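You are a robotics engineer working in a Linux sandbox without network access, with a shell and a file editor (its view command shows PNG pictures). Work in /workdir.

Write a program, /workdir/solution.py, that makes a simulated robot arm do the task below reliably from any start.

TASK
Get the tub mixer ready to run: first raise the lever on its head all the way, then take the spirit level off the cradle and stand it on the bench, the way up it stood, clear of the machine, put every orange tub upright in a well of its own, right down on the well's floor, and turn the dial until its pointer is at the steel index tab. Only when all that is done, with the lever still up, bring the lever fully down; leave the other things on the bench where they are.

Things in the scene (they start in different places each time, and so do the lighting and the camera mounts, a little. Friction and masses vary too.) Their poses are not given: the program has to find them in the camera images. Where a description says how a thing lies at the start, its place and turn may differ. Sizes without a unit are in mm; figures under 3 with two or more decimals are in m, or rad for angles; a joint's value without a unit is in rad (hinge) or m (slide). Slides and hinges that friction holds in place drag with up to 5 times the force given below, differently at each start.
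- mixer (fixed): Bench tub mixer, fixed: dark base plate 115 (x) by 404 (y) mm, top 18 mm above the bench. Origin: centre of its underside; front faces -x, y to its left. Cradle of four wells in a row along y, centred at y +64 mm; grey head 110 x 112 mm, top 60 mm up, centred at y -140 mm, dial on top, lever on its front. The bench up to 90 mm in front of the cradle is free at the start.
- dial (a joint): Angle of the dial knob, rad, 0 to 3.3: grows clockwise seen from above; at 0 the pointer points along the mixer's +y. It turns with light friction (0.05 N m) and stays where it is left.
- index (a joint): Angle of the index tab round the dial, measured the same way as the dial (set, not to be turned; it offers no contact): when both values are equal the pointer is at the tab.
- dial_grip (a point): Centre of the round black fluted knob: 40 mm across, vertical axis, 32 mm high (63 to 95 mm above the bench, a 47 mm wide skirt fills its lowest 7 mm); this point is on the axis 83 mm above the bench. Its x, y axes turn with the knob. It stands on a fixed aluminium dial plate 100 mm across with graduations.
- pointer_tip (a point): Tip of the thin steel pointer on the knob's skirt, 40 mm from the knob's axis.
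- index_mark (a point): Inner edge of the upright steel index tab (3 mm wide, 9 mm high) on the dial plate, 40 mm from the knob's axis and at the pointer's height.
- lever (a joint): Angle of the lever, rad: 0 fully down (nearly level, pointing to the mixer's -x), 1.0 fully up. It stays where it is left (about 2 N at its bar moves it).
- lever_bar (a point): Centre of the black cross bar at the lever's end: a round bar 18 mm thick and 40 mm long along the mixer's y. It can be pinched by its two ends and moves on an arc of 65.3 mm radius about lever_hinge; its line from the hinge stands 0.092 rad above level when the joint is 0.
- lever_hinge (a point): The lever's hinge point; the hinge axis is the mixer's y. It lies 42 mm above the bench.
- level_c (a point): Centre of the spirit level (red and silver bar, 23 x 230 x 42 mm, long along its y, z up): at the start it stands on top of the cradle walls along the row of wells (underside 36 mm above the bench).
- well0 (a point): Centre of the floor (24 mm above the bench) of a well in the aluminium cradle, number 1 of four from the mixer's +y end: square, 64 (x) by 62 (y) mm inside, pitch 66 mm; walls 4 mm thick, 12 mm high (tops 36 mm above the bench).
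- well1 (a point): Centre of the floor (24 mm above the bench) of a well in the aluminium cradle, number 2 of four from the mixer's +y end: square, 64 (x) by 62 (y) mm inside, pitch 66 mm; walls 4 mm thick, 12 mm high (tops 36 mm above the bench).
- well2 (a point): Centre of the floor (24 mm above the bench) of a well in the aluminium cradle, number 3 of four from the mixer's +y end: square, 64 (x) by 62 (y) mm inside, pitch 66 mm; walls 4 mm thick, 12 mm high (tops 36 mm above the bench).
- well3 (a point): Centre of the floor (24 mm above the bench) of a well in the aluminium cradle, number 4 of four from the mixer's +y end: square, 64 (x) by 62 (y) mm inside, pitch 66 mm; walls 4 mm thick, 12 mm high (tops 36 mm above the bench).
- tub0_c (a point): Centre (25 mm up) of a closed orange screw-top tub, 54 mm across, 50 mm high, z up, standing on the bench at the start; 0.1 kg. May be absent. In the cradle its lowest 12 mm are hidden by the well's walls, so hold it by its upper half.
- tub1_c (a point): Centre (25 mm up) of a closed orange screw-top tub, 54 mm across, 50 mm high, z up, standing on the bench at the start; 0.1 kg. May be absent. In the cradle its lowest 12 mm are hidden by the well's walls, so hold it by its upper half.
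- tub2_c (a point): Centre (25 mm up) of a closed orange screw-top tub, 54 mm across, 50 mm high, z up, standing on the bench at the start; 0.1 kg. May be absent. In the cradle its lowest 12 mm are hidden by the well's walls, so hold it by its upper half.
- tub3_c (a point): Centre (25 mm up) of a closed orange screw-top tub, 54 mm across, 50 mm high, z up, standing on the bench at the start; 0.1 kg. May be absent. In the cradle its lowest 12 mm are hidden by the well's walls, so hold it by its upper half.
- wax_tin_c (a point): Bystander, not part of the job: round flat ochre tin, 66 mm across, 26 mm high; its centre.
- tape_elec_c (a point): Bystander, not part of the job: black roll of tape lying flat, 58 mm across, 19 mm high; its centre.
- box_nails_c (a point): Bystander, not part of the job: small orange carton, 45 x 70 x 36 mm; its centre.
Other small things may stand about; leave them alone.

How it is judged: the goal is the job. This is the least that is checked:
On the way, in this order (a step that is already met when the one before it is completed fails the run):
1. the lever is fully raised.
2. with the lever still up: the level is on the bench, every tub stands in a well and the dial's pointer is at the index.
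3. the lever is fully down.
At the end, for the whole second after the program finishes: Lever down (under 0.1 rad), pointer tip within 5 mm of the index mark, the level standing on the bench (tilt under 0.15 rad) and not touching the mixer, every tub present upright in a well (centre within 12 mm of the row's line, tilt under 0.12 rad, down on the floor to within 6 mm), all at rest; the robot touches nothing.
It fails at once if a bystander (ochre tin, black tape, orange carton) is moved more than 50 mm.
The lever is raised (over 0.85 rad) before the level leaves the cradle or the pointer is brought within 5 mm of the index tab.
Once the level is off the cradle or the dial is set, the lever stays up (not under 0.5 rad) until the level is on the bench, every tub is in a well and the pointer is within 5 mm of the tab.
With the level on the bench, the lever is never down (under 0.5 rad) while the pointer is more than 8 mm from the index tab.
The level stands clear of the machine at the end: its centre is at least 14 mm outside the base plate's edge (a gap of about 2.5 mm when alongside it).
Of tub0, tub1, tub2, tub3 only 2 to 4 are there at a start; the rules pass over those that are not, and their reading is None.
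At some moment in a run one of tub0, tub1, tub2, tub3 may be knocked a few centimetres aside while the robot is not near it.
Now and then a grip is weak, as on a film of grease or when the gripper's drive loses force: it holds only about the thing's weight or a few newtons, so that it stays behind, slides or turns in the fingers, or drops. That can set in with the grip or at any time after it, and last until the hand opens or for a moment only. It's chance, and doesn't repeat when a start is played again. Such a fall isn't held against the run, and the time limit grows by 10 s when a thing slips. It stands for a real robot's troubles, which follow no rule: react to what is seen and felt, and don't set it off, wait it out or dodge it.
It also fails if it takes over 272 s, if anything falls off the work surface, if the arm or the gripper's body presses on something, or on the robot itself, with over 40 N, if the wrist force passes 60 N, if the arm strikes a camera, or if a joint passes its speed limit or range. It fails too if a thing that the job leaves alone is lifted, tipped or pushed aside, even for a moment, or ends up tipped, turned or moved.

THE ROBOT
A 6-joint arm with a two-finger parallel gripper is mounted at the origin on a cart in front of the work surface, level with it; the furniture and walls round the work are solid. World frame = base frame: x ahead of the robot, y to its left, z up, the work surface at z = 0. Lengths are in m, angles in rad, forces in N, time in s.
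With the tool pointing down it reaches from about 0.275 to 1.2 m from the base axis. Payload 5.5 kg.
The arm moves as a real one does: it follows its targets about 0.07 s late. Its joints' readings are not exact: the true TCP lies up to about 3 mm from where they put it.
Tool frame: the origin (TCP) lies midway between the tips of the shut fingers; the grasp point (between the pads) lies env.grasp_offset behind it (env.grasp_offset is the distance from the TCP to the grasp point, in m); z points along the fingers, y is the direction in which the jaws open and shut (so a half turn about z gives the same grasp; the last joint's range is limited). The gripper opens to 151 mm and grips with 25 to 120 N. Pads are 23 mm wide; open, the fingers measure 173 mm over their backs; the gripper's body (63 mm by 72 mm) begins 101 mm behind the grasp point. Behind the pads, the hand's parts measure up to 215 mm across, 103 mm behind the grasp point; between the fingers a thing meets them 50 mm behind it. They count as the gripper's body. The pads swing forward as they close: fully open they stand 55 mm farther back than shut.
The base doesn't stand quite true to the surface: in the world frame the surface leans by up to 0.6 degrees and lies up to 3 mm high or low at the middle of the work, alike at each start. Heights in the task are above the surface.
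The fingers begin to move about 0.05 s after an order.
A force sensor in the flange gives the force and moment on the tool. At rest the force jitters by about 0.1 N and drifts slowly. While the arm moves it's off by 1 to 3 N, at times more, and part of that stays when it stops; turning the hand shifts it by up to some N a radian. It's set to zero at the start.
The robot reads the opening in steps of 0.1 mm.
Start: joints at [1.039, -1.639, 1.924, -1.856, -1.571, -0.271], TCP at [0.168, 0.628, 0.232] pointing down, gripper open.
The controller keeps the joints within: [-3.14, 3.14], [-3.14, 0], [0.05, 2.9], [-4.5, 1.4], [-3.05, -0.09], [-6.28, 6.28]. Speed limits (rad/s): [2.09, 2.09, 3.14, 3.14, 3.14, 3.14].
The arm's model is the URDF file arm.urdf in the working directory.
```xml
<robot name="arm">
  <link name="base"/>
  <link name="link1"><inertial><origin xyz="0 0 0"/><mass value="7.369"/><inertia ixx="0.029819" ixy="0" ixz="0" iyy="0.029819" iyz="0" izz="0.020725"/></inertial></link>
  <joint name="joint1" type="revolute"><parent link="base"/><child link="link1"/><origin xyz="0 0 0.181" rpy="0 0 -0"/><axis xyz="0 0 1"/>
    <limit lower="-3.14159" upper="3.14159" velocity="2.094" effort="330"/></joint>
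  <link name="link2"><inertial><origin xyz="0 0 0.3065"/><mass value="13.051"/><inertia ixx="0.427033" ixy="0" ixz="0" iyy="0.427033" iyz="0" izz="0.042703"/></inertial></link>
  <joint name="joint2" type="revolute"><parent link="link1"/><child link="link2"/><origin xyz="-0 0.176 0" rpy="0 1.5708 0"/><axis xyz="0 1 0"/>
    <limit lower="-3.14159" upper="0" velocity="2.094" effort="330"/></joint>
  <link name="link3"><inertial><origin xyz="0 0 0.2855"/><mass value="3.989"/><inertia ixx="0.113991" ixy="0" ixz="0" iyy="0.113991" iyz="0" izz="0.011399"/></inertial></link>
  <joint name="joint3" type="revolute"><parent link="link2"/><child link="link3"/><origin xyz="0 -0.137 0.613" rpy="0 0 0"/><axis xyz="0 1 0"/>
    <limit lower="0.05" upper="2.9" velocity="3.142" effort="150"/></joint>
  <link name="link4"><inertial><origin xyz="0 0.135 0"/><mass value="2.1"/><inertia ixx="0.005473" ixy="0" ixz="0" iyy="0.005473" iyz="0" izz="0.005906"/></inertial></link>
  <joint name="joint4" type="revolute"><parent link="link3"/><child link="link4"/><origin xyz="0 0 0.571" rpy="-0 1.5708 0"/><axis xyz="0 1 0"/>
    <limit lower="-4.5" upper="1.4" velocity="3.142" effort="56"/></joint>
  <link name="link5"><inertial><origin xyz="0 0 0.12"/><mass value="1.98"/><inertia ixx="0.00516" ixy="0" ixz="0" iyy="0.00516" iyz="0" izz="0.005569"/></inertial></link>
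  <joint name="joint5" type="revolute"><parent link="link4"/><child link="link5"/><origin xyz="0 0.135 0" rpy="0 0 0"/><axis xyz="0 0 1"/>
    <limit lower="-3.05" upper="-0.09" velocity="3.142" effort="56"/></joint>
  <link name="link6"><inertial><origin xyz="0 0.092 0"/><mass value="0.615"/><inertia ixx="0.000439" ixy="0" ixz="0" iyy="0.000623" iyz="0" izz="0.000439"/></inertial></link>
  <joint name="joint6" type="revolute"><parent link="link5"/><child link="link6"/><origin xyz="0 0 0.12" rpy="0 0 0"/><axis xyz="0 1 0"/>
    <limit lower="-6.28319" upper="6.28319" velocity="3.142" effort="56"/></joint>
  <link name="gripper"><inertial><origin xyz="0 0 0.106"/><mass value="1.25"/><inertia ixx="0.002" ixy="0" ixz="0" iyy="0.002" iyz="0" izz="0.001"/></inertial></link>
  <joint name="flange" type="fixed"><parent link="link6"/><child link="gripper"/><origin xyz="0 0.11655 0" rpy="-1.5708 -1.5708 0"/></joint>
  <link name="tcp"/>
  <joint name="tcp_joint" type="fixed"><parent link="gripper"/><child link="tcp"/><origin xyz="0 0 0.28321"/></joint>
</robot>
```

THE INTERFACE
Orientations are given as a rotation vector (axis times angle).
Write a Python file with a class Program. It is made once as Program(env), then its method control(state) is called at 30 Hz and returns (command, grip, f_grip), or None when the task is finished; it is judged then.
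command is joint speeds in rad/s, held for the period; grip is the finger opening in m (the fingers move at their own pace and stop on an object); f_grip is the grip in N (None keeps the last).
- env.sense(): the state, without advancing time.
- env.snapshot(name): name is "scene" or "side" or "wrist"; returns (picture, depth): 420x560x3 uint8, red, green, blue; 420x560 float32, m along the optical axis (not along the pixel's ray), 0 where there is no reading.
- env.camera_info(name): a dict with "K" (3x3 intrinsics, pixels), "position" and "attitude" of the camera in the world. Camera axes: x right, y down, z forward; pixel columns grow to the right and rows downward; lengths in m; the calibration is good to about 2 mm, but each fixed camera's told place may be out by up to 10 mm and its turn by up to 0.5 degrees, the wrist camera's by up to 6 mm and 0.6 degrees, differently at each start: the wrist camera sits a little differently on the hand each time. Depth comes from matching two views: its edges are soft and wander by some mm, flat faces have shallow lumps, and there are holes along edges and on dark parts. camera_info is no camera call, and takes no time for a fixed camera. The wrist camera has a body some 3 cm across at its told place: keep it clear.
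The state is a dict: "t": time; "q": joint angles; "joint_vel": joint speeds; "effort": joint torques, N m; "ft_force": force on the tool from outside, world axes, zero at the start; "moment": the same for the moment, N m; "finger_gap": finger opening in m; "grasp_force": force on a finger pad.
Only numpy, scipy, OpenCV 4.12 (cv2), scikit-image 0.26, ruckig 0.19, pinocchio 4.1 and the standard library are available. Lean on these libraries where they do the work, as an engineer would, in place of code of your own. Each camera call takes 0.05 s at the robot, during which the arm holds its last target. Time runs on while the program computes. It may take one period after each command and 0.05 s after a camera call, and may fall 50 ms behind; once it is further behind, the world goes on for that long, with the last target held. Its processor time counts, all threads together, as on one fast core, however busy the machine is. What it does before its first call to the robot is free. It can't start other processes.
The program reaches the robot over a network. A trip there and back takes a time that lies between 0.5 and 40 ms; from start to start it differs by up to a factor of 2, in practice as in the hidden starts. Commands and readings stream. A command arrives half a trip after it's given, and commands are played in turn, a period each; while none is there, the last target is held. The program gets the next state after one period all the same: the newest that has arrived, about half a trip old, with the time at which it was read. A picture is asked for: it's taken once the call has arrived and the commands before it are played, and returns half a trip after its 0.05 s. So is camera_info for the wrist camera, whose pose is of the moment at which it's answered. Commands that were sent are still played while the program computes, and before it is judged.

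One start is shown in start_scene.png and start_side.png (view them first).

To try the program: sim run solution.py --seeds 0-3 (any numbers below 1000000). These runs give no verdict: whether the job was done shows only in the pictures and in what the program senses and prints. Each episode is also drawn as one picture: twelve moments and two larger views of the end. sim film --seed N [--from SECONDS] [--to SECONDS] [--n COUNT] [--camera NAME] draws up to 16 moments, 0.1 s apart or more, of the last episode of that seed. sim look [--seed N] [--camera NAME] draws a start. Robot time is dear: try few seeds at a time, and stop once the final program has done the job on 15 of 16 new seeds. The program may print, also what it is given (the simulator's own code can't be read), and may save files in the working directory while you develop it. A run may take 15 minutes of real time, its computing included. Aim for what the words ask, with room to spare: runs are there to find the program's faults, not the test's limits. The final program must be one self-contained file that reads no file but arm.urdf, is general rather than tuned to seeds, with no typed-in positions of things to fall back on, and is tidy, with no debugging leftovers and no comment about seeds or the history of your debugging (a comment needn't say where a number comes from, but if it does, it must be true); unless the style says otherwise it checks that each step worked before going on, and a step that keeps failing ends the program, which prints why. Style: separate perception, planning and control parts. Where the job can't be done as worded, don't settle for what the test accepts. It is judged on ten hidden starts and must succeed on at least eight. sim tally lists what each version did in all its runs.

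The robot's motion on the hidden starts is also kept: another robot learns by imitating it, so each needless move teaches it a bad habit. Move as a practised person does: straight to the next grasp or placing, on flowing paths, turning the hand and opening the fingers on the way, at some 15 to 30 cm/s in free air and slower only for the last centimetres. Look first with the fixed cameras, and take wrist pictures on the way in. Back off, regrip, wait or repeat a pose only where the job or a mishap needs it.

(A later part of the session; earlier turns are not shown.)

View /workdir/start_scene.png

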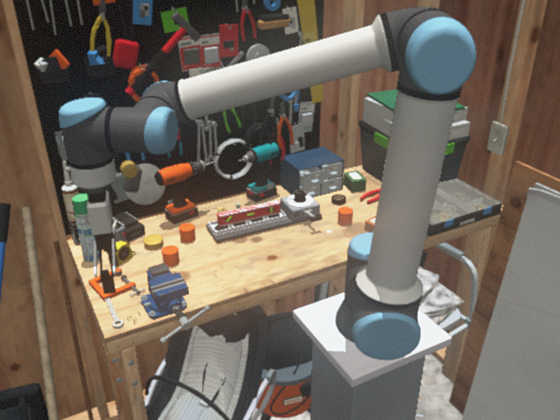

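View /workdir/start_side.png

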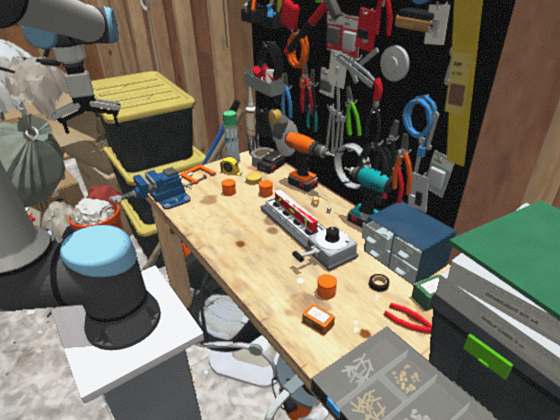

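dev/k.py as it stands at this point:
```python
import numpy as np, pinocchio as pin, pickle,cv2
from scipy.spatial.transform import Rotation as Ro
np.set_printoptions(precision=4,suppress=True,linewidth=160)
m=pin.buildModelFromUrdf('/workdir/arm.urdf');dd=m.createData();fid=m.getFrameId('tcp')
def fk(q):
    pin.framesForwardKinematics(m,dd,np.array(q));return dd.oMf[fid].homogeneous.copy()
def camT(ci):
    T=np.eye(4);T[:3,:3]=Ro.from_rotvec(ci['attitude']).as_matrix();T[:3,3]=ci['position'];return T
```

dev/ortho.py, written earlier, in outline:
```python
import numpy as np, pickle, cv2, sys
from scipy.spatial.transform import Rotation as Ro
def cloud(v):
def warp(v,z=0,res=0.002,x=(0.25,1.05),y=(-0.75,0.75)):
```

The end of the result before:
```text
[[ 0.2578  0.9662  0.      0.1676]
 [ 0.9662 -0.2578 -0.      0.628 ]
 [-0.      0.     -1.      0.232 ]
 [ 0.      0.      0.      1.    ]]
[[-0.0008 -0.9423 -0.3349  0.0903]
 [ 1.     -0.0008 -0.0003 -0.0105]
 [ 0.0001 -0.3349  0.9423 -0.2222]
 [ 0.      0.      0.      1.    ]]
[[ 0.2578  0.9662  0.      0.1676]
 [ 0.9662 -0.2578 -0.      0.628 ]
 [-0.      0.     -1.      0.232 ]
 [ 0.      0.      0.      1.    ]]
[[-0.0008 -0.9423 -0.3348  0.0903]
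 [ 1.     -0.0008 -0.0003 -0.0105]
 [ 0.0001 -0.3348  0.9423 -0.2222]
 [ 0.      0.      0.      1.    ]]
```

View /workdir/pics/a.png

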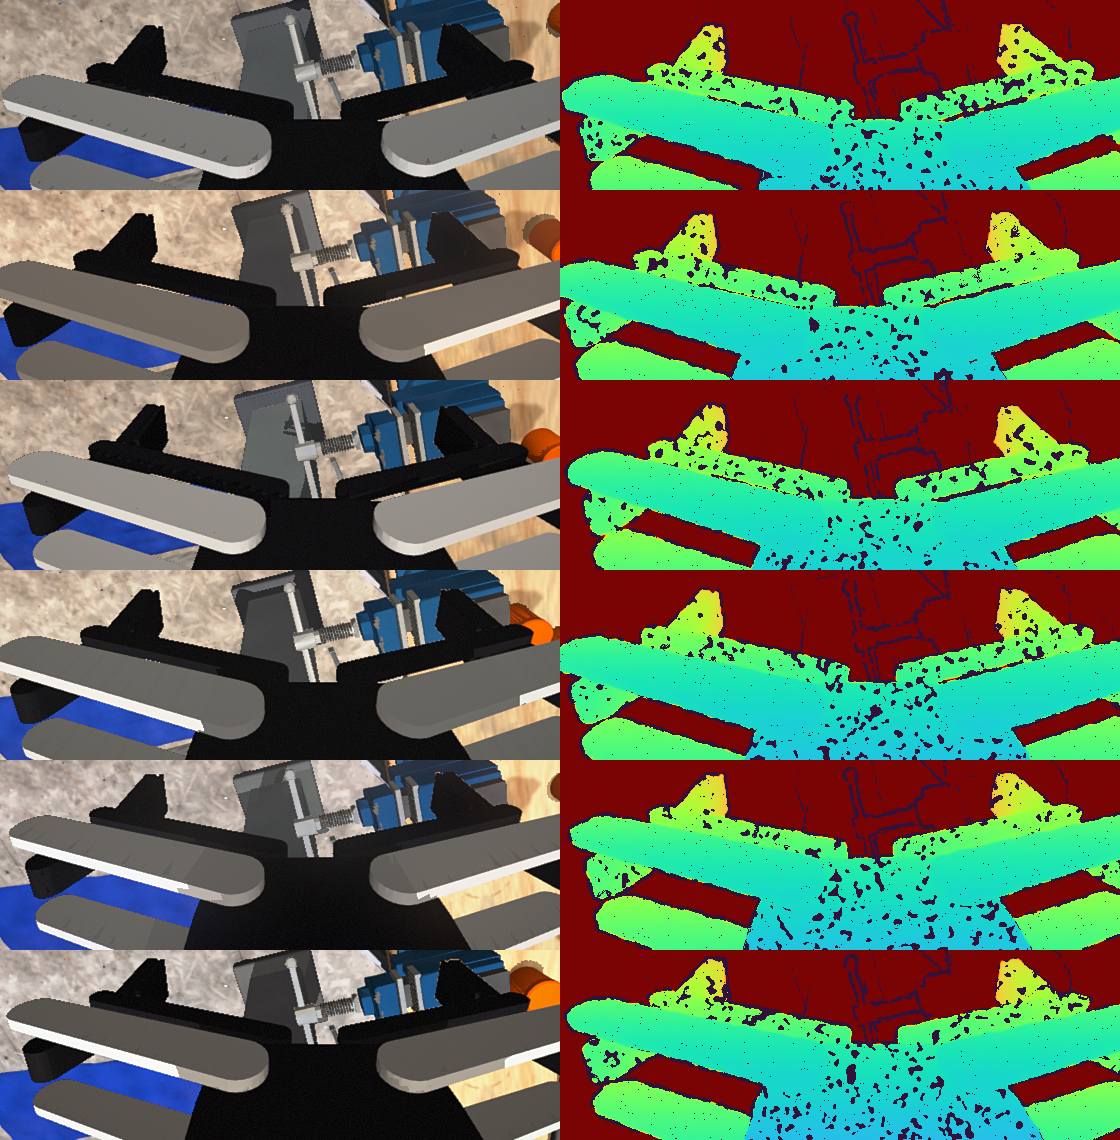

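```bash
cd /workdir; cat > dev/t2.py <<'E'
from k import *
from ortho import cloud
for s in range(12):
    d=pickle.load(open(f'data/s{s}.pkl','rb'))
    for n in ('side','scene'):
        P,im,ok=cloud(d[n]);h=cv2.cvtColor(im,cv2.COLOR_RGB2HSV).astype(int)
        red=((h[...,0]<4)|(h[...,0]>165))&(h[...,1]>110)&(h[...,2]>60)&ok&(P[...,2]>0.03)&(P[...,2]<0.095)&(P[...,0]>0.3)
        nl,lab=cv2.connectedComponents(cv2.dilate(red.astype('u1'),np.ones((3,3))))
        out=[]
        for k in range(1,nl):
            p=P[(lab==k)&red]
            if len(p)<40: continue
            c=p.mean(0);u=np.linalg.svd(p[:,:2]-c[:2],full_matrices=False)[2][0];t=(p[:,:2]-c[:2])@u
            u=u*np.sign(u[1])
            out.append((len(p),c.round(3),round(np.ptp(t),3),round(np.arctan2(-u[0],u[1]),3)))
        print(s,n,out)
E
python dev/t2.py
cat > dev/explore.py <<'E'
import numpy as np, pickle, cv2, pinocchio as pin, time
from scipy.spatial.transform import Rotation as Ro
DT=1/30
def Rt(y): c,s=np.cos(y),np.sin(y); return np.array([[c,s,0],[s,-c,0],[0,0,-1.]])
class Program:
    def __init__(s, env):
        s.env=env; s.m=pin.buildModelFromUrdf('arm.urdf'); s.d=s.m.createData(); s.f=s.m.getFrameId('tcp')
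        s.st=env.sense(); s.q=s.st['q'].copy(); s.g=0.151; s.gen=s.run(); s.log=[]; s.pics=[]
    def fk(s,q):
        pin.framesForwardKinematics(s.m,s.d,q); return s.d.oMf[s.f].homogeneous.copy()
    def ik(s,p):
        q=s.q.copy()
        for _ in range(3):
            T=s.fk(q); e=np.r_[p[:3]-T[:3,3],pin.log3(Rt(p[3])@T[:3,:3].T)]
            q+=np.linalg.solve(pin.computeFrameJacobian(s.m,s.d,q,s.f,pin.LOCAL_WORLD_ALIGNED),e)
        return q
    def go(s,p):
        p=np.array(p);a=s.p;T=max(np.linalg.norm((p-a)[:3])/0.2,abs(p[3]-a[3])/0.9,0.7);n=int(T/DT)
        for i in range(1,n+1):
            u=i/n;u=u**3*(10-15*u+6*u*u);q=s.ik(a+(p-a)*u);v=(q-s.q)/DT;s.q=q;yield v
        s.p=p
        for i in range(8): yield np.zeros(6)
    def snap(s,n='wrist'):
        s.pics.append(dict(n=n,v=(s.env.snapshot(n),s.env.camera_info(n)),st=s.env.sense(),q=s.q.copy()))
    def run(s):
        T=s.fk(s.q);s.p=np.r_[T[:3,3],np.arctan2(T[1,0],T[0,0])]
        s.snap('side');s.snap('scene');s.snap()
        (im,d),ci=s.pics[0]['v'];K=ci['K'];R=Ro.from_rotvec(ci['attitude']).as_matrix()
        u,w=np.meshgrid(np.arange(560),np.arange(420))
        P=np.stack([(u-K[0,2])/K[0,0]*d,(w-K[1,2])/K[1,1]*d,d],-1)@R.T+ci['position']
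        h=cv2.cvtColor(im,cv2.COLOR_RGB2HSV).astype(int)
        red=((h[...,0]<4)|(h[...,0]>165))&(h[...,1]>110)&(h[...,2]>60)&(d>0)&(P[...,2]>0.03)&(P[...,2]<0.095)&(P[...,0]>0.3)
        nl,lab=cv2.connectedComponents(cv2.dilate(red.astype('u1'),np.ones((3,3))))
        p=max((P[(lab==k)&red][:,:2] for k in range(1,nl)),key=len);c=p.mean(0);u=np.linalg.svd(p-c,full_matrices=False)[2][0];u*=np.sign(u[1])
        t=(p-c)@u;c=c+u*(t.max()+t.min())/2
        yaw=np.arctan2(-u[0],u[1]);ex=np.array([u[1],-u[0]]);o=c-0.064*u
        W=lambda x,y,z,a:np.r_[o+ex*x+u*y,z,yaw+a]
        s.g=0.07
        for p in [W(-0.08,0.1,0.24,0),W(-0.08,-0.06,0.2,0),W(-0.11,-0.14,0.13,0),W(0,-0.14,0.14,0),W(0,0.064,0.15,np.pi/2),W(0,0.064,0.15,-np.pi/2)]:
            yield from s.go(p); s.snap()
        for g in (0.1,0.054,0.04,0.023,0):
            s.g=g
            for i in range(20): yield np.zeros(6)
            s.snap()
        k="%d"%abs(s.pics[1]['v'][1]['position'][0]*1e6)
        pickle.dump(dict(pics=s.pics,log=s.log,o=o,yaw=yaw),open(f'/workdir/data/ex_{k}.pkl','wb'));print(k)
    def control(s,st):
        s.log.append((st,s.q.copy(),s.g))
        v=next(s.gen,None)
        return None if v is None else (v,s.g,40)
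E
sim run dev/explore.py --seeds 0-3
```

```text
0 side [(138, array([0.655, 0.126, 0.053]), np.float64(0.18), np.float64(-0.255)), (77, array([0.631, 0.003, 0.05 ]), np.float64(0.041), np.float64(0.083))]
0 scene [(368, array([0.644, 0.107, 0.053]), np.float64(0.232), np.float64(-0.238))]
1 side [(354, array([0.598, 0.144, 0.054]), np.float64(0.241), np.float64(0.2))]
1 scene [(306, array([0.588, 0.191, 0.054]), np.float64(0.193), np.float64(0.15))]
2 side [(79, array([0.588, 0.019, 0.061]), np.float64(0.034), np.float64(0.424))]
2 scene [(51, array([0.57 , 0.032, 0.05 ]), np.float64(0.027), np.float64(-0.01)), (318, array([0.603, 0.146, 0.048]), np.float64(0.184), np.float64(-0.259))]
3 side [(169, array([0.568, 0.025, 0.051]), np.float64(0.199), np.float64(-0.011)), (81, array([ 0.575, -0.092,  0.052]), np.float64(0.031), np.float64(0.967))]
3 scene [(42, array([ 0.576, -0.087,  0.06 ]), np.float64(0.059), np.float64(0.626)), (287, array([0.57 , 0.043, 0.061]), np.float64(0.191), np.float64(0.005))]
4 side [(58, array([0.581, 0.058, 0.054]), np.float64(0.027), np.float64(0.901))]
4 scene [(47, array([0.579, 0.073, 0.055]), np.float64(0.03), np.float64(0.012)), (345, array([0.611, 0.193, 0.055]), np.float64(0.184), np.float64(-0.265))]
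5 side [(106, array([0.558, 0.206, 0.072]), np.float64(0.273), np.float64(-0.242)), (70, array([0.541, 0.074, 0.069]), np.float64(0.03), np.float64(0.742))]
5 scene [(45, array([0.547, 0.093, 0.061]), np.float64(0.029), np.float64(0.24)), (325, array([0.565, 0.212, 0.059]), np.float64(0.186), np.float64(-0.141))]
6 side [(282, array([0.665, 0.134, 0.068]), np.float64(0.246), np.float64(-0.067))]
6 scene [(43, array([0.661, 0.074, 0.064]), np.float64(0.041), np.float64(0.449)), (328, array([0.669, 0.2  , 0.065]), np.float64(0.189), np.float64(-0.146))]
7 side [(143, array([0.616, 0.031, 0.064]), np.float64(0.207), np.float64(-0.193)), (65, array([ 0.596, -0.111,  0.061]), np.float64(0.031), np.float64(0.627))]
7 scene [(263, array([0.599, 0.014, 0.051]), np.float64(0.183), np.float64(-0.109))]
8 side [(109, array([0.579, 0.121, 0.053]), np.float64(0.146), np.float64(0.063)), (63, array([0.596, 0.021, 0.055]), np.float64(0.031), np.float64(0.773))]
8 scene [(43, array([ 0.61 , -0.436,  0.034]), np.float64(0.094), np.float64(0.267)), (289, array([0.583, 0.159, 0.07 ]), np.float64(0.186), np.float64(0.093))]
9 side [(146, array([0.49 , 0.142, 0.056]), np.float64(0.224), np.float64(0.117)), (71, array([0.514, 0.021, 0.057]), np.float64(0.032), np.float64(0.551))]
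9 scene [(304, array([0.489, 0.152, 0.06 ]), np.float64(0.19), np.float64(0.164))]
10 side [(313, array([ 0.621, -0.002,  0.066]), np.float64(0.256), np.float64(-0.168))]
10 scene [(299, array([0.618, 0.04 , 0.064]), np.float64(0.186), np.float64(-0.176)), (42, array([ 0.606, -0.083,  0.059]), np.float64(0.058), np.float64(0.608))]
11 side [(196, array([0.552, 0.006, 0.08 ]), np.float64(0.25), np.float64(-0.307)), (93, array([ 0.518, -0.116,  0.067]), np.float64(0.029), np.float64(0.888))]
11 scene [(436, array([ 0.535, -0.017,  0.055]), np.float64(0.243), np.float64(-0.207))]
seed 0: ran (17.46 s)
  peaks (forces smoothed over 0.04 s; joint_speed as a share of its limit): {'wrist_N': 2.65, 'joint_speed': 0.54}
  printed:
    937192
seed 1: ran (17.05 s)
  peaks (forces smoothed over 0.04 s; joint_speed as a share of its limit): {'wrist_N': 2.66, 'joint_speed': 0.54}
  printed:
    919299
seed 2: ran (17.79 s)
  peaks (forces smoothed over 0.04 s; joint_speed as a share of its limit): {'wrist_N': 2.66, 'joint_speed': 0.54}
  printed:
    943107
seed 3: ran (17.55 s)
  peaks (forces smoothed over 0.04 s; joint_speed as a share of its limit): {'wrist_N': 2.65, 'joint_speed': 0.54}
  printed:
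    932222
seed 0 drawn, picture: /workdir/pics/film_18_0.png
seed 1 drawn, picture: /workdir/pics/film_18_1.png
seed 2 drawn, picture: /workdir/pics/film_18_2.png
seed 3 drawn, picture: /workdir/pics/film_18_3.png
4 run
```

```bash
cd /workdir; mv data/ex_937192.pkl data/e0.pkl; mv data/ex_919299.pkl data/e1.pkl; mv data/ex_943107.pkl data/e2.pkl; mv data/ex_932222.pkl data/e3.pkl
cat > dev/t3.py <<'E'
from k import *
d=pickle.load(open('data/e1.pkl','rb'))
ims=[p['v'][0][0][...,::-1] for p in d['pics'][3:]]
cv2.imwrite('pics/a.png',np.vstack([np.hstack(ims[0:3]),np.hstack(ims[3:6]),np.hstack([ims[6],ims[8],ims[10]])]))
zs=[cv2.applyColorMap(np.clip((p['v'][0][1]-0.15)/0.35*255,0,255).astype('u1'),cv2.COLORMAP_TURBO) for p in d['pics'][3:]]
cv2.imwrite('pics/b.png',np.vstack([np.hstack(zs[0:3]),np.hstack(zs[3:6])]))
for i,(st,q,g) in enumerate(d['log']):
    if i%8==0 or i>len(d['log'])-105 and i%2==0: print(i,round(st['t'],3),(st['q']-q)*1000,st['ft_force'].round(1),g,round(st['finger_gap'],4),st['grasp_force'])
E
python dev/t3.py
```

View /workdir/pics/a.png

View /workdir/pics/b.png

```text
0 0.0 [0. 0. 0. 0. 0. 0.] [0. 0. 0.] 0.151 0.1508 0.0
8 0.433 [ 3.6311  2.5071 -2.2255 -0.2708  0.0313 -1.5236] [-0.6  1.  -0.2] 0.07 0.1243 0.0
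16 0.7 [13.9441  8.9951 -7.7505 -1.1386  0.053  -5.1869] [-0.8  0.9 -1.3] 0.07 0.0752 0.0
24 0.967 [ 27.2107  14.8653 -11.9966  -2.837    0.0509  -7.5119] [-0.6  1.1 -0.2] 0.07 0.07 0.0
32 1.233 [ 39.952   16.14   -11.8001  -4.3642   0.0343  -6.6155] [-2.1  0.8 -0.2] 0.07 0.07 0.0
40 1.5 [46.9015 11.0602 -7.2871 -3.9706  0.0065 -4.4449] [-2.3 -0.4 -0.5] 0.07 0.07 0.0
48 1.767 [43.475   2.5494 -1.1912 -1.4989 -0.0191 -4.3439] [-3.8 -0.  -0. ] 0.07 0.07 0.0
56 2.033 [31.4686 -3.3896  2.7153  0.5838 -0.0446 -5.449 ] [-3.3 -0.1 -0.1] 0.07 0.07 0.0
64 2.3 [17.0949 -3.9758  3.0443  0.931  -0.0502 -4.5463] [-3.  -0.2  0.1] 0.07 0.07 0.0
72 2.567 [ 5.2412 -1.5303  1.1943  0.3619 -0.0419 -1.7453] [-4.  -0.2 -0.6] 0.07 0.07 0.0
80 2.833 [-0.0325  0.0346 -0.0068 -0.0002 -0.0118 -0.0277] [-4.7  0.6 -0.5] 0.07 0.07 0.0
88 3.15 [ 0.1999  0.0345 -0.0749  0.0392 -0.0033  0.1934] [-4.8  0.5 -0.2] 0.07 0.07 0.0
96 3.417 [ 35.7551   3.6346 -10.969    6.971    0.1787  35.063 ] [-3.8  3.2  1.3] 0.07 0.07 0.0
104 3.683 [36.1914 -2.6452 -7.0076  9.5028 -0.0797 36.1246] [-4.5 -1.5 -1.8] 0.07 0.07 0.0
112 3.95 [ 0.1661  0.153   0.0105  0.2588 -0.106   0.8903] [-4.3 -0.8 -0.3] 0.07 0.07 0.0
120 4.275 [ 0.1494  0.0072 -0.1305  0.1228 -0.0013  0.1654] [-4.5  0.4 -0. ] 0.07 0.07 0.0
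128 4.542 [ 25.5123  -1.0418 -18.9932  19.0167   0.1156  25.0148] [-3.4  1.7  2. ] 0.07 0.07 0.0
136 4.808 [ 16.2009  -3.1986 -10.0288  13.7863  -0.1017  16.3542] [-4.6 -1.5 -0.7] 0.07 0.07 0.0
144 5.075 [-0.2449  0.1216  0.1337  0.0261 -0.0108  0.0296] [-4.4 -0.   0.2] 0.07 0.07 0.0
152 5.4 [-4.5851 -7.8775  6.4897  1.6381 -0.0465 -4.6372] [-6.3 -0.9  0.1] 0.07 0.07 0.0
160 5.667 [-16.9182 -32.6611  30.0629   2.5195  -0.0332 -16.7727] [-4.7 -0.8 -0.3] 0.07 0.07 0.0
168 5.933 [-2.1827 -4.2274  4.3794 -0.2996  0.0703 -2.2995] [-2.6  0.6  0. ] 0.07 0.07 0.0
176 6.2 [ 0.0292  0.0887 -0.0338 -0.0008 -0.0034 -0.0022] [-5.2 -0.   0.1] 0.07 0.07 0.0
184 6.525 [-3.3939  0.8495 -0.5633 -0.2836 -0.0285 13.6872] [-4.  -1.3 -0. ] 0.07 0.07 0.0
192 6.792 [-13.2079   2.6663  -1.6018  -1.0192  -0.0487  52.1843] [-3.9 -1.4 -1.1] 0.07 0.07 0.0
200 7.058 [-21.2961   2.2997  -0.8084  -1.482   -0.027   80.6965] [-2.  -1.8 -0.5] 0.07 0.07 0.0
208 7.325 [-22.1109   0.0007   1.2475  -1.2743   0.0103  80.9334] [-1.2 -1.2  0.3] 0.07 0.07 0.0
216 7.592 [-14.6486  -1.2572   1.934   -0.7399   0.0423  53.2898] [ 0.6  1.1 -0.5] 0.07 0.07 0.0
224 7.858 [-4.0255 -0.5431  0.6997 -0.1888  0.0469 15.2403] [ 1.   1.8 -0.3] 0.07 0.07 0.0
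232 8.125 [ 0.0725 -0.0013 -0.0023  0.0008  0.0045  0.0449] [2.  1.1 0.3] 0.07 0.07 0.0
240 8.442 [ 0.0008 -0.0028 -0.0012 -0.0012 -0.0011 -0.522 ] [1.5 1.3 0.4] 0.07 0.07 0.0
248 8.708 [ -0.0018  -0.0017  -0.0008   0.0002   0.0001 -12.5449] [1.4 0.9 0.2] 0.07 0.07 0.0
256 8.975 [ -0.0012  -0.0017   0.0023  -0.0002  -0.0034 -34.5929] [ 0.6  1.  -0.5] 0.07 0.07 0.0
264 9.242 [ -0.0006   0.0003   0.0005   0.001   -0.002  -59.8495] [1.  0.7 0.1] 0.07 0.07 0.0
272 9.508 [ -0.0019  -0.0017  -0.001    0.0024  -0.0024 -82.8376] [-0.6 -0.3  0. ] 0.07 0.07 0.0
280 9.775 [  0.0002  -0.0021   0.0001   0.0009  -0.0001 -99.5172] [-2.7 -1.3  0.6] 0.07 0.07 0.0
288 10.042 [  -0.0005    0.0004   -0.0017    0.0014   -0.0001 -107.3128] [-2.6 -1.1  0.5] 0.07 0.07 0.0
296 10.308 [  -0.0007    0.0013   -0.001     0.0016    0.001  -105.0963] [-4.2 -0.2  0.1] 0.07 0.07 0.0
304 10.575 [ -0.0006  -0.0024  -0.0006   0.0036   0.0005 -93.1763] [-6.1  1.8 -0.7] 0.07 0.07 0.0
312 10.842 [  0.0019  -0.0006  -0.0012   0.0009  -0.0004 -73.3333] [-6.9  3.9  0.3] 0.07 0.07 0.0
320 11.108 [ -0.0001  -0.0019   0.0004   0.0013  -0.0024 -48.7647] [-6.6  4.4 -0. ] 0.07 0.07 0.0
328 11.375 [  0.0014  -0.0026  -0.0002   0.0015  -0.0025 -24.1547] [-5.5  5.3  0.2] 0.07 0.07 0.0
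336 11.642 [ 0.     -0.0013 -0.0019  0.0009 -0.0034 -5.6052] [-5.8  5.  -0.1] 0.07 0.07 0.0
344 11.908 [-0.0023  0.0007  0.     -0.0003  0.0018 -0.0142] [-6.   5.1 -0.3] 0.07 0.07 0.0
346 11.975 [-0.0008 -0.0024 -0.0019  0.0015 -0.0011 -0.0025] [-6.2  5.1 -0.4] 0.07 0.07 0.0
348 12.042 [-0.0016 -0.0001 -0.0013  0.0019 -0.0012 -0.0001] [-5.8  4.9 -0.3] 0.07 0.07 0.0
350 12.167 [ 0.0002 -0.0025 -0.0004  0.0009 -0.0001  0.0001] [-6.2  4.9 -0.4] 0.1 0.07 0.0
352 12.233 [-0.0025  0.0012  0.0068  0.0045 -0.0019  0.0008] [-6.2  5.  -0.1] 0.1 0.0763 0.0
354 12.3 [-0.0004 -0.0011  0.0019  0.0028 -0.0024  0.001 ] [-6.1  5.3  0. ] 0.1 0.0869 0.0
356 12.367 [ 0.0007 -0.0001  0.0026  0.0002  0.001  -0.0029] [-6.2  5.1 -0.1] 0.1 0.0976 0.0
358 12.433 [ 0.0003 -0.0014 -0.0094 -0.0012 -0.0015 -0.0024] [-6.1  4.8 -0.3] 0.1 0.1 0.0
360 12.5 [ 0.0014 -0.0008 -0.0029  0.0031 -0.0034 -0.0015] [-5.9  5.2 -0.4] 0.1 0.1 0.0
362 12.567 [-0.0007 -0.0013 -0.      0.0005  0.0009 -0.0008] [-5.9  5.  -0.2] 0.1 0.1 0.0
364 12.633 [-0.0006 -0.0029  0.0007  0.     -0.0021 -0.0015] [-6.1  5.   0. ] 0.1 0.1 0.0
366 12.7 [0.0004 0.0028 0.0007 0.001  0.     0.0014] [-6.   5.1 -0.1] 0.1 0.1 0.0
368 12.767 [ 0.0005 -0.0008  0.0009  0.0009 -0.0018 -0.0024] [-6.1  5.  -0.1] 0.1 0.1 0.0
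370 12.892 [ 0.0009  0.0001  0.0012  0.0034 -0.0011 -0.0002] [-6.   4.9 -0.3] 0.054 0.1 0.0
372 12.958 [-0.0015 -0.0036 -0.0104 -0.0059 -0.0001 -0.0025] [-5.9  5.  -0.4] 0.054 0.0936 0.0
374 13.025 [ 0.003  -0.0008 -0.0019  0.0016 -0.0003 -0.0021] [-6.1  5.2 -0.4] 0.054 0.083 0.0
376 13.092 [-0.0007 -0.0006  0.0013 -0.0009  0.0005  0.0007] [-5.8  5.2 -0.5] 0.054 0.0724 0.0
378 13.158 [-0.0026 -0.0003 -0.0004  0.0018  0.0013 -0.0019] [-6.2  4.9 -0.4] 0.054 0.0617 0.0
380 13.225 [-0.0021  0.0002  0.0055  0.0063 -0.0031 -0.0006] [-6.1  5.  -0.4] 0.054 0.0542 0.0
382 13.292 [ 0.0011  0.001   0.0032 -0.0001 -0.0013 -0.0002] [-6.2  5.1 -0.1] 0.054 0.054 0.0
384 13.358 [-0.0015  0.0026 -0.0015  0.0034 -0.0009  0.0019] [-6.   5.  -0.1] 0.054 0.054 0.0
386 13.425 [-0.0023 -0.0003  0.0014  0.0019 -0.0025 -0.0027] [-5.9  5.1 -0.3] 0.054 0.054 0.0
388 13.492 [-0.0029 -0.001   0.0015 -0.0002 -0.0013  0.0013] [-5.9  5.1 -0.2] 0.054 0.054 0.0
390 13.617 [ 0.0007 -0.0004  0.0005  0.002  -0.0042 -0.004 ] [-6.   5.  -0.3] 0.04 0.054 0.0
392 13.683 [-0.0024 -0.0022 -0.0073 -0.0013  0.0001 -0.0028] [-5.8  5.1 -0.4] 0.04 0.0477 0.0
394 13.75 [-0.0014  0.0003  0.0039  0.0025 -0.0011 -0.0018] [-6.   5.1 -0.1] 0.04 0.0403 0.0
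396 13.817 [-0.0024 -0.0013  0.0014  0.0017 -0.0007 -0.0009] [-6.   5.2 -0.2] 0.04 0.04 0.0
398 13.883 [-0.0006 -0.0026  0.0019  0.0034 -0.001  -0.0006] [-6.   5.  -0.1] 0.04 0.04 0.0
400 13.95 [-0.0013 -0.0017 -0.0009  0.0003  0.0023 -0.0034] [-6.   5.  -0.1] 0.04 0.04 0.0
402 14.017 [ 0.0004 -0.0008 -0.0012  0.0001 -0.0007 -0.0022] [-6.   5.1 -0.4] 0.04 0.04 0.0
404 14.083 [ 0.0004  0.0013 -0.0019  0.0009  0.0004 -0.0021] [-6.   5.2 -0. ] 0.04 0.04 0.0
406 14.15 [ 0.0001  0.0001  0.0003 -0.0003 -0.0032  0.0009] [-5.9  5.  -0.2] 0.04 0.04 0.0
408 14.217 [ 0.0002 -0.0022 -0.0002 -0.0004 -0.0002 -0.0008] [-5.9  5.  -0.4] 0.04 0.04 0.0
410 14.333 [ 0.001  -0.0018 -0.0003  0.0011  0.0008 -0.0003] [-6.   4.8 -0.2] 0.023 0.04 0.0
412 14.4 [ 0.0004 -0.0009 -0.0035 -0.0005 -0.0011 -0.0012] [-6.   5.2 -0.2] 0.023 0.0337 0.0
414 14.467 [ 0.0001 -0.0018 -0.0007  0.0013  0.0016 -0.0022] [-6.1  5.2 -0.4] 0.023 0.0238 0.0
416 14.533 [-0.001  -0.0026  0.0001  0.0004 -0.0015 -0.0035] [-6.1  5.  -0.2] 0.023 0.023 0.0
418 14.6 [-0.0001  0.0003 -0.0011  0.0011 -0.0016  0.0008] [-6.   5.1 -0.2] 0.023 0.023 0.0
420 14.667 [-0.001  -0.0008 -0.0016  0.0012 -0.0016 -0.003 ] [-5.9  5.1 -0.1] 0.023 0.023 0.0
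422 14.733 [ 0.0017 -0.0018 -0.0008 -0.0007 -0.0015 -0.0009] [-6.2  5.3 -0.2] 0.023 0.023 0.0
424 14.8 [-0.0011 -0.0013  0.0013  0.003  -0.0022 -0.0023] [-6.2  5.3 -0.3] 0.023 0.023 0.0
426 14.867 [-0.0016  0.0005 -0.0002  0.0047 -0.0032 -0.0014] [-6.2  5.2 -0.3] 0.023 0.023 0.0
428 14.933 [-0.0025 -0.001   0.0006  0.0017 -0.002  -0.0033] [-6.2  5.2 -0.1] 0.023 0.023 0.0
430 15.058 [ 0.0005 -0.0016  0.0017  0.0037  0.0004 -0.0011] [-5.8  5.2 -0.4] 0 0.023 0.0
432 15.125 [ 0.0003 -0.0036 -0.0005 -0.0014 -0.0007 -0.0013] [-6.1  5.1 -0.1] 0 0.0167 0.0
434 15.192 [-0.0015 -0.0019  0.0013  0.0001 -0.0019 -0.0005] [-6.1  5.  -0.3] 0 0.0061 0.0
436 15.258 [ 0.0012 -0.0029  0.0017  0.0018 -0.0013 -0.0007] [-6.   5.1 -0.3] 0 0.0001 0.0
438 15.325 [-0.0001 -0.0024  0.0006  0.0012 -0.002  -0.0032] [-5.9  5.1 -0.2] 0 0.0 0.0
440 15.392 [-0.0014 -0.002   0.0005  0.0023 -0.0027 -0.0022] [-6.2  5.1 -0.2] 0 0.0 0.0
442 15.458 [-0.0009 -0.0008 -0.0003 -0.0009 -0.0025 -0.001 ] [-6.   5.  -0.1] 0 0.0 0.0
444 15.525 [-0.0005 -0.0028  0.0002  0.0035 -0.0007  0.0019] [-6.1  5.1 -0.2] 0 0.0 0.0
446 15.592 [ 0.0021  0.003  -0.0008  0.0003  0.0001 -0.0011] [-6.   5.1 -0.2] 0 0.0 0.0
448 15.658 [-0.     -0.0022  0.0013  0.0032 -0.0002 -0.003 ] [-6.   5.1 -0.2] 0 0.0 0.0
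```

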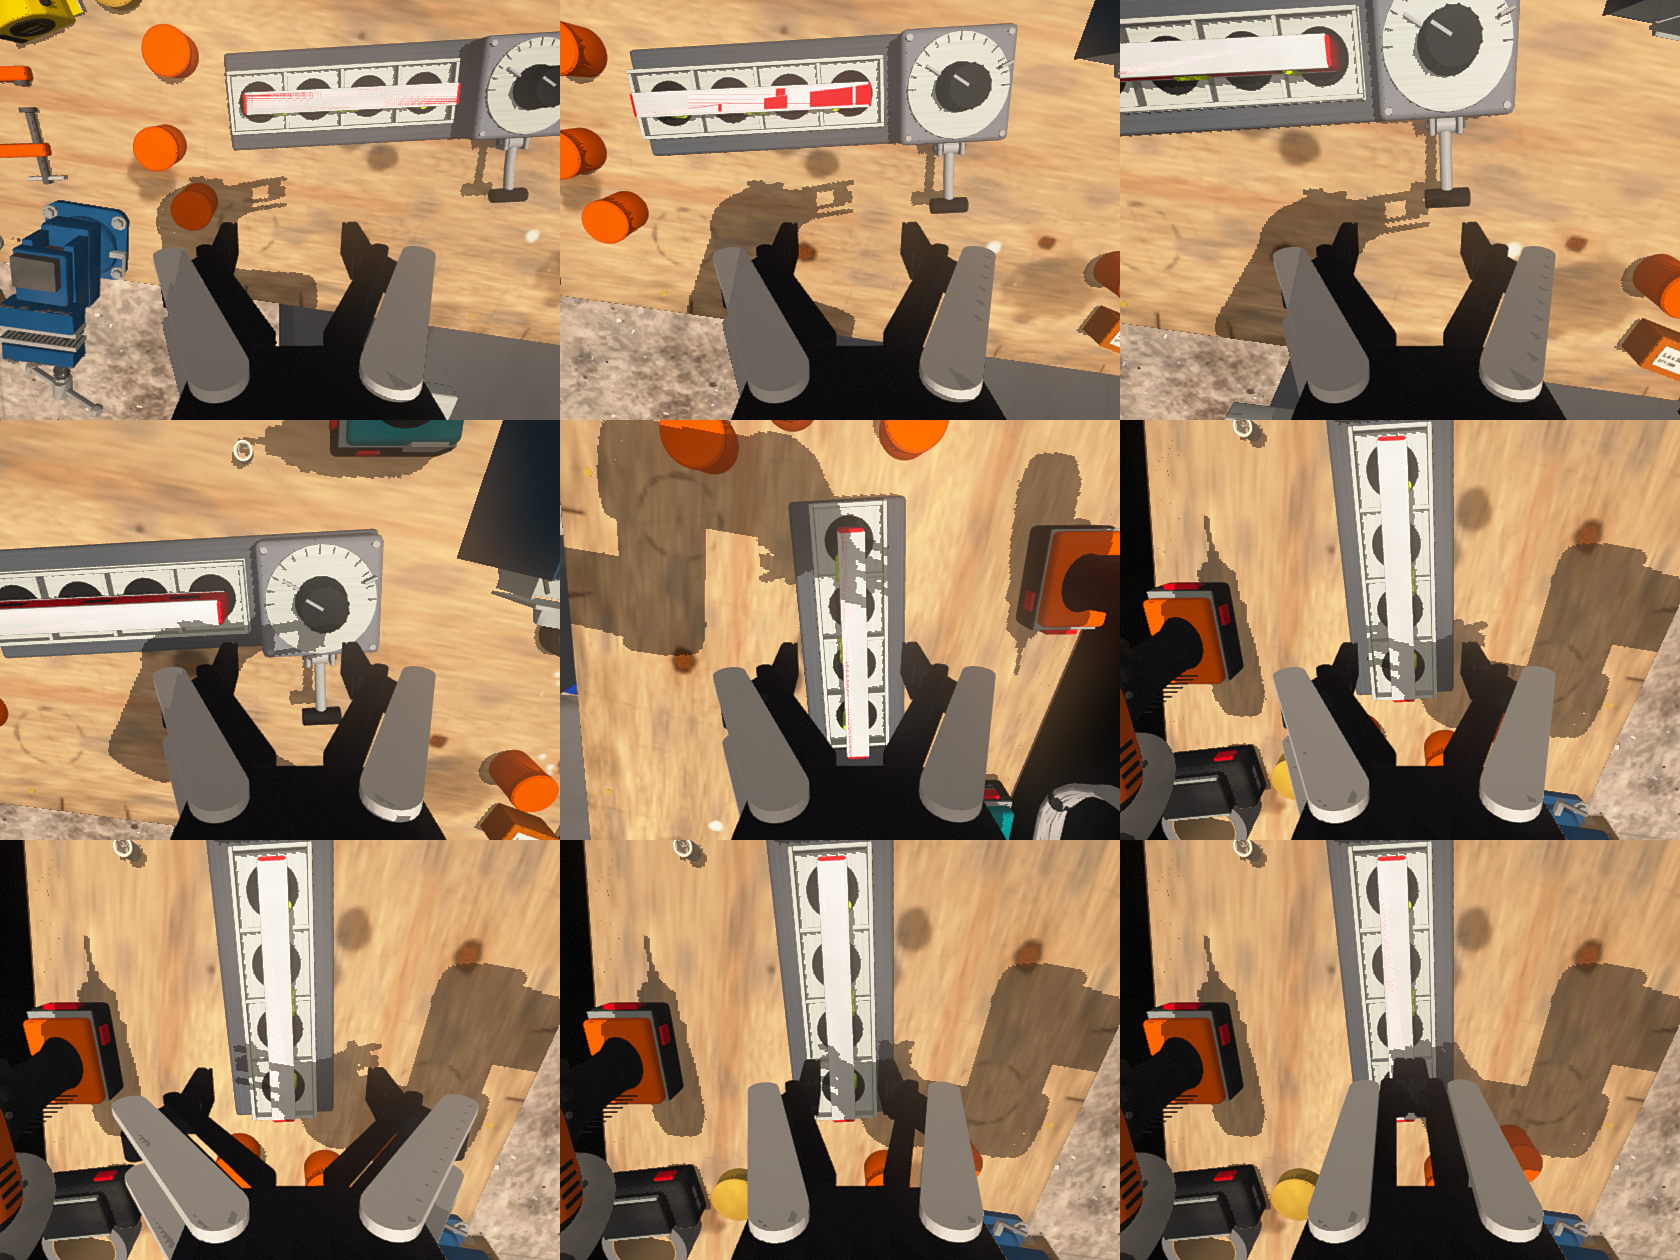

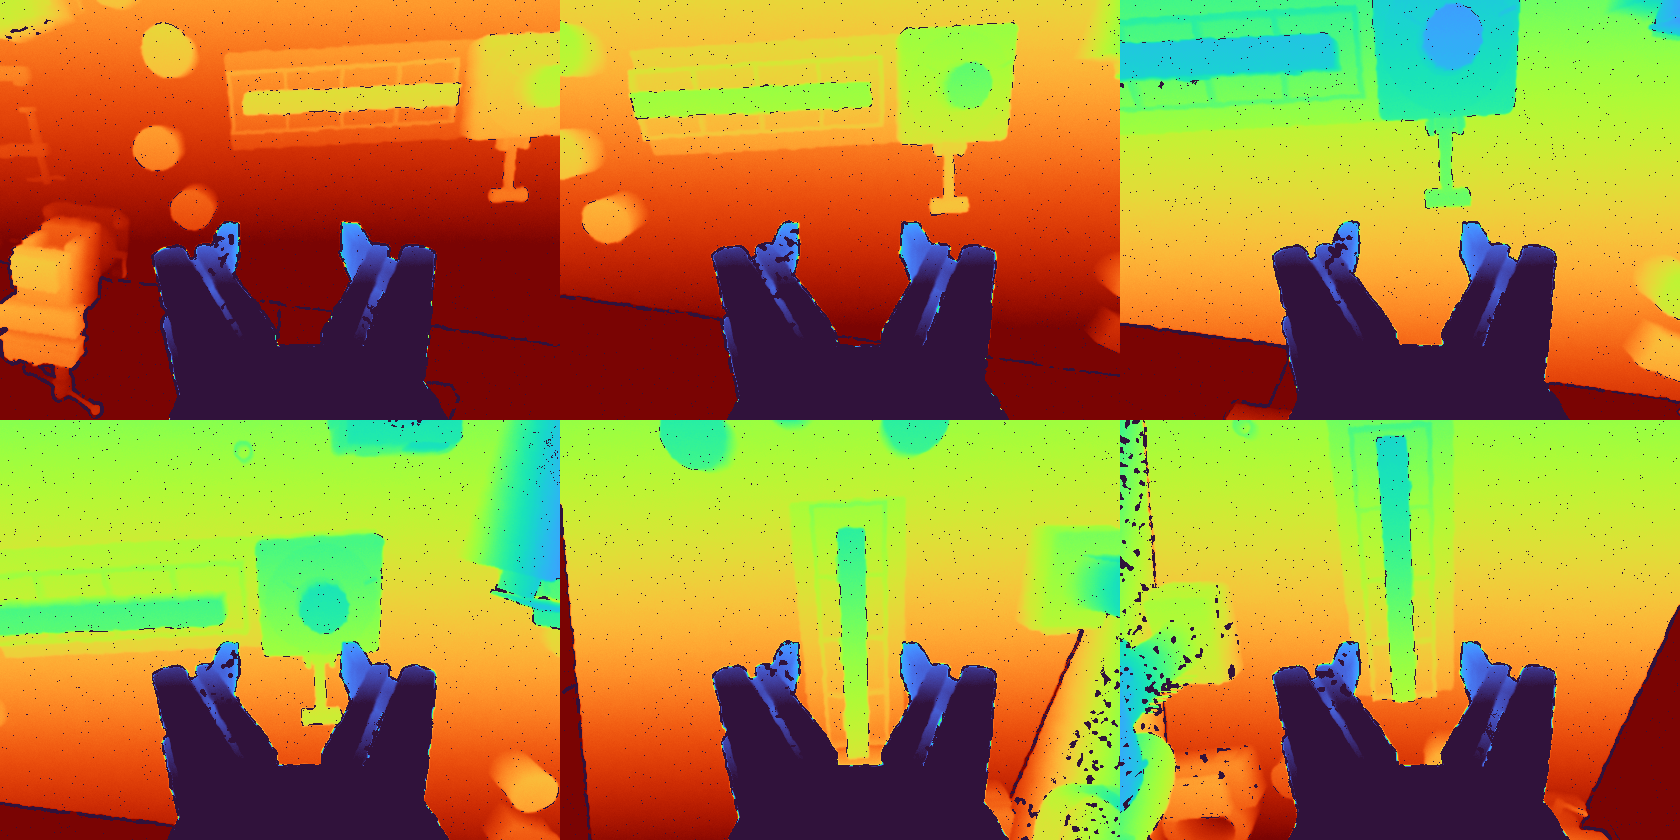

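```bash
cd /workdir; cat > dev/t4.py <<'E'
from k import *
from ortho import cloud,warp
rows=[]
for s in range(4):
    d=pickle.load(open(f'data/e{s}.pkl','rb'))
    p=d['pics'][6];P,im,ok=cloud(p['v'])
    o=d['o']+np.array([np.sin(d['yaw']),-np.cos(d['yaw'])])*0.14
    m=ok&(P[...,2]>0.085)&(P[...,2]<0.105)&(np.linalg.norm(P[...,:2]-o,axis=-1)<0.09)&(im.max(-1)<110)
    c=np.median(P[m],0);print(c)
    r=[]
    for i in (4,5,6):
        r.append(warp(d['pics'][i]['v'],z=c[2]-0.032,res=0.0003,x=(c[0]-0.0651,c[0]+0.065),y=(c[1]-0.0651,c[1]+0.065))[...,::-1])
    (im,z),ci=p['v']
    Z=cv2.applyColorMap(np.clip((P[...,2]-c[2]+0.038)/0.016*255,0,255).astype('u1'),cv2.COLORMAP_TURBO)
    r.append(warp(((Z,z),ci),z=c[2]-0.032,res=0.0003,x=(c[0]-0.0651,c[0]+0.065),y=(c[1]-0.0651,c[1]+0.065)))
    rows.append(np.hstack(r))
cv2.imwrite('pics/a.png',np.vstack(rows))
E
python dev/t4.py
```

View /workdir/pics/a.png

```text
[ 0.5994 -0.1036  0.0982]
[ 0.6415 -0.0315  0.0977]
[ 0.6762 -0.1966  0.0957]
[ 0.5842 -0.1851  0.0993]
```

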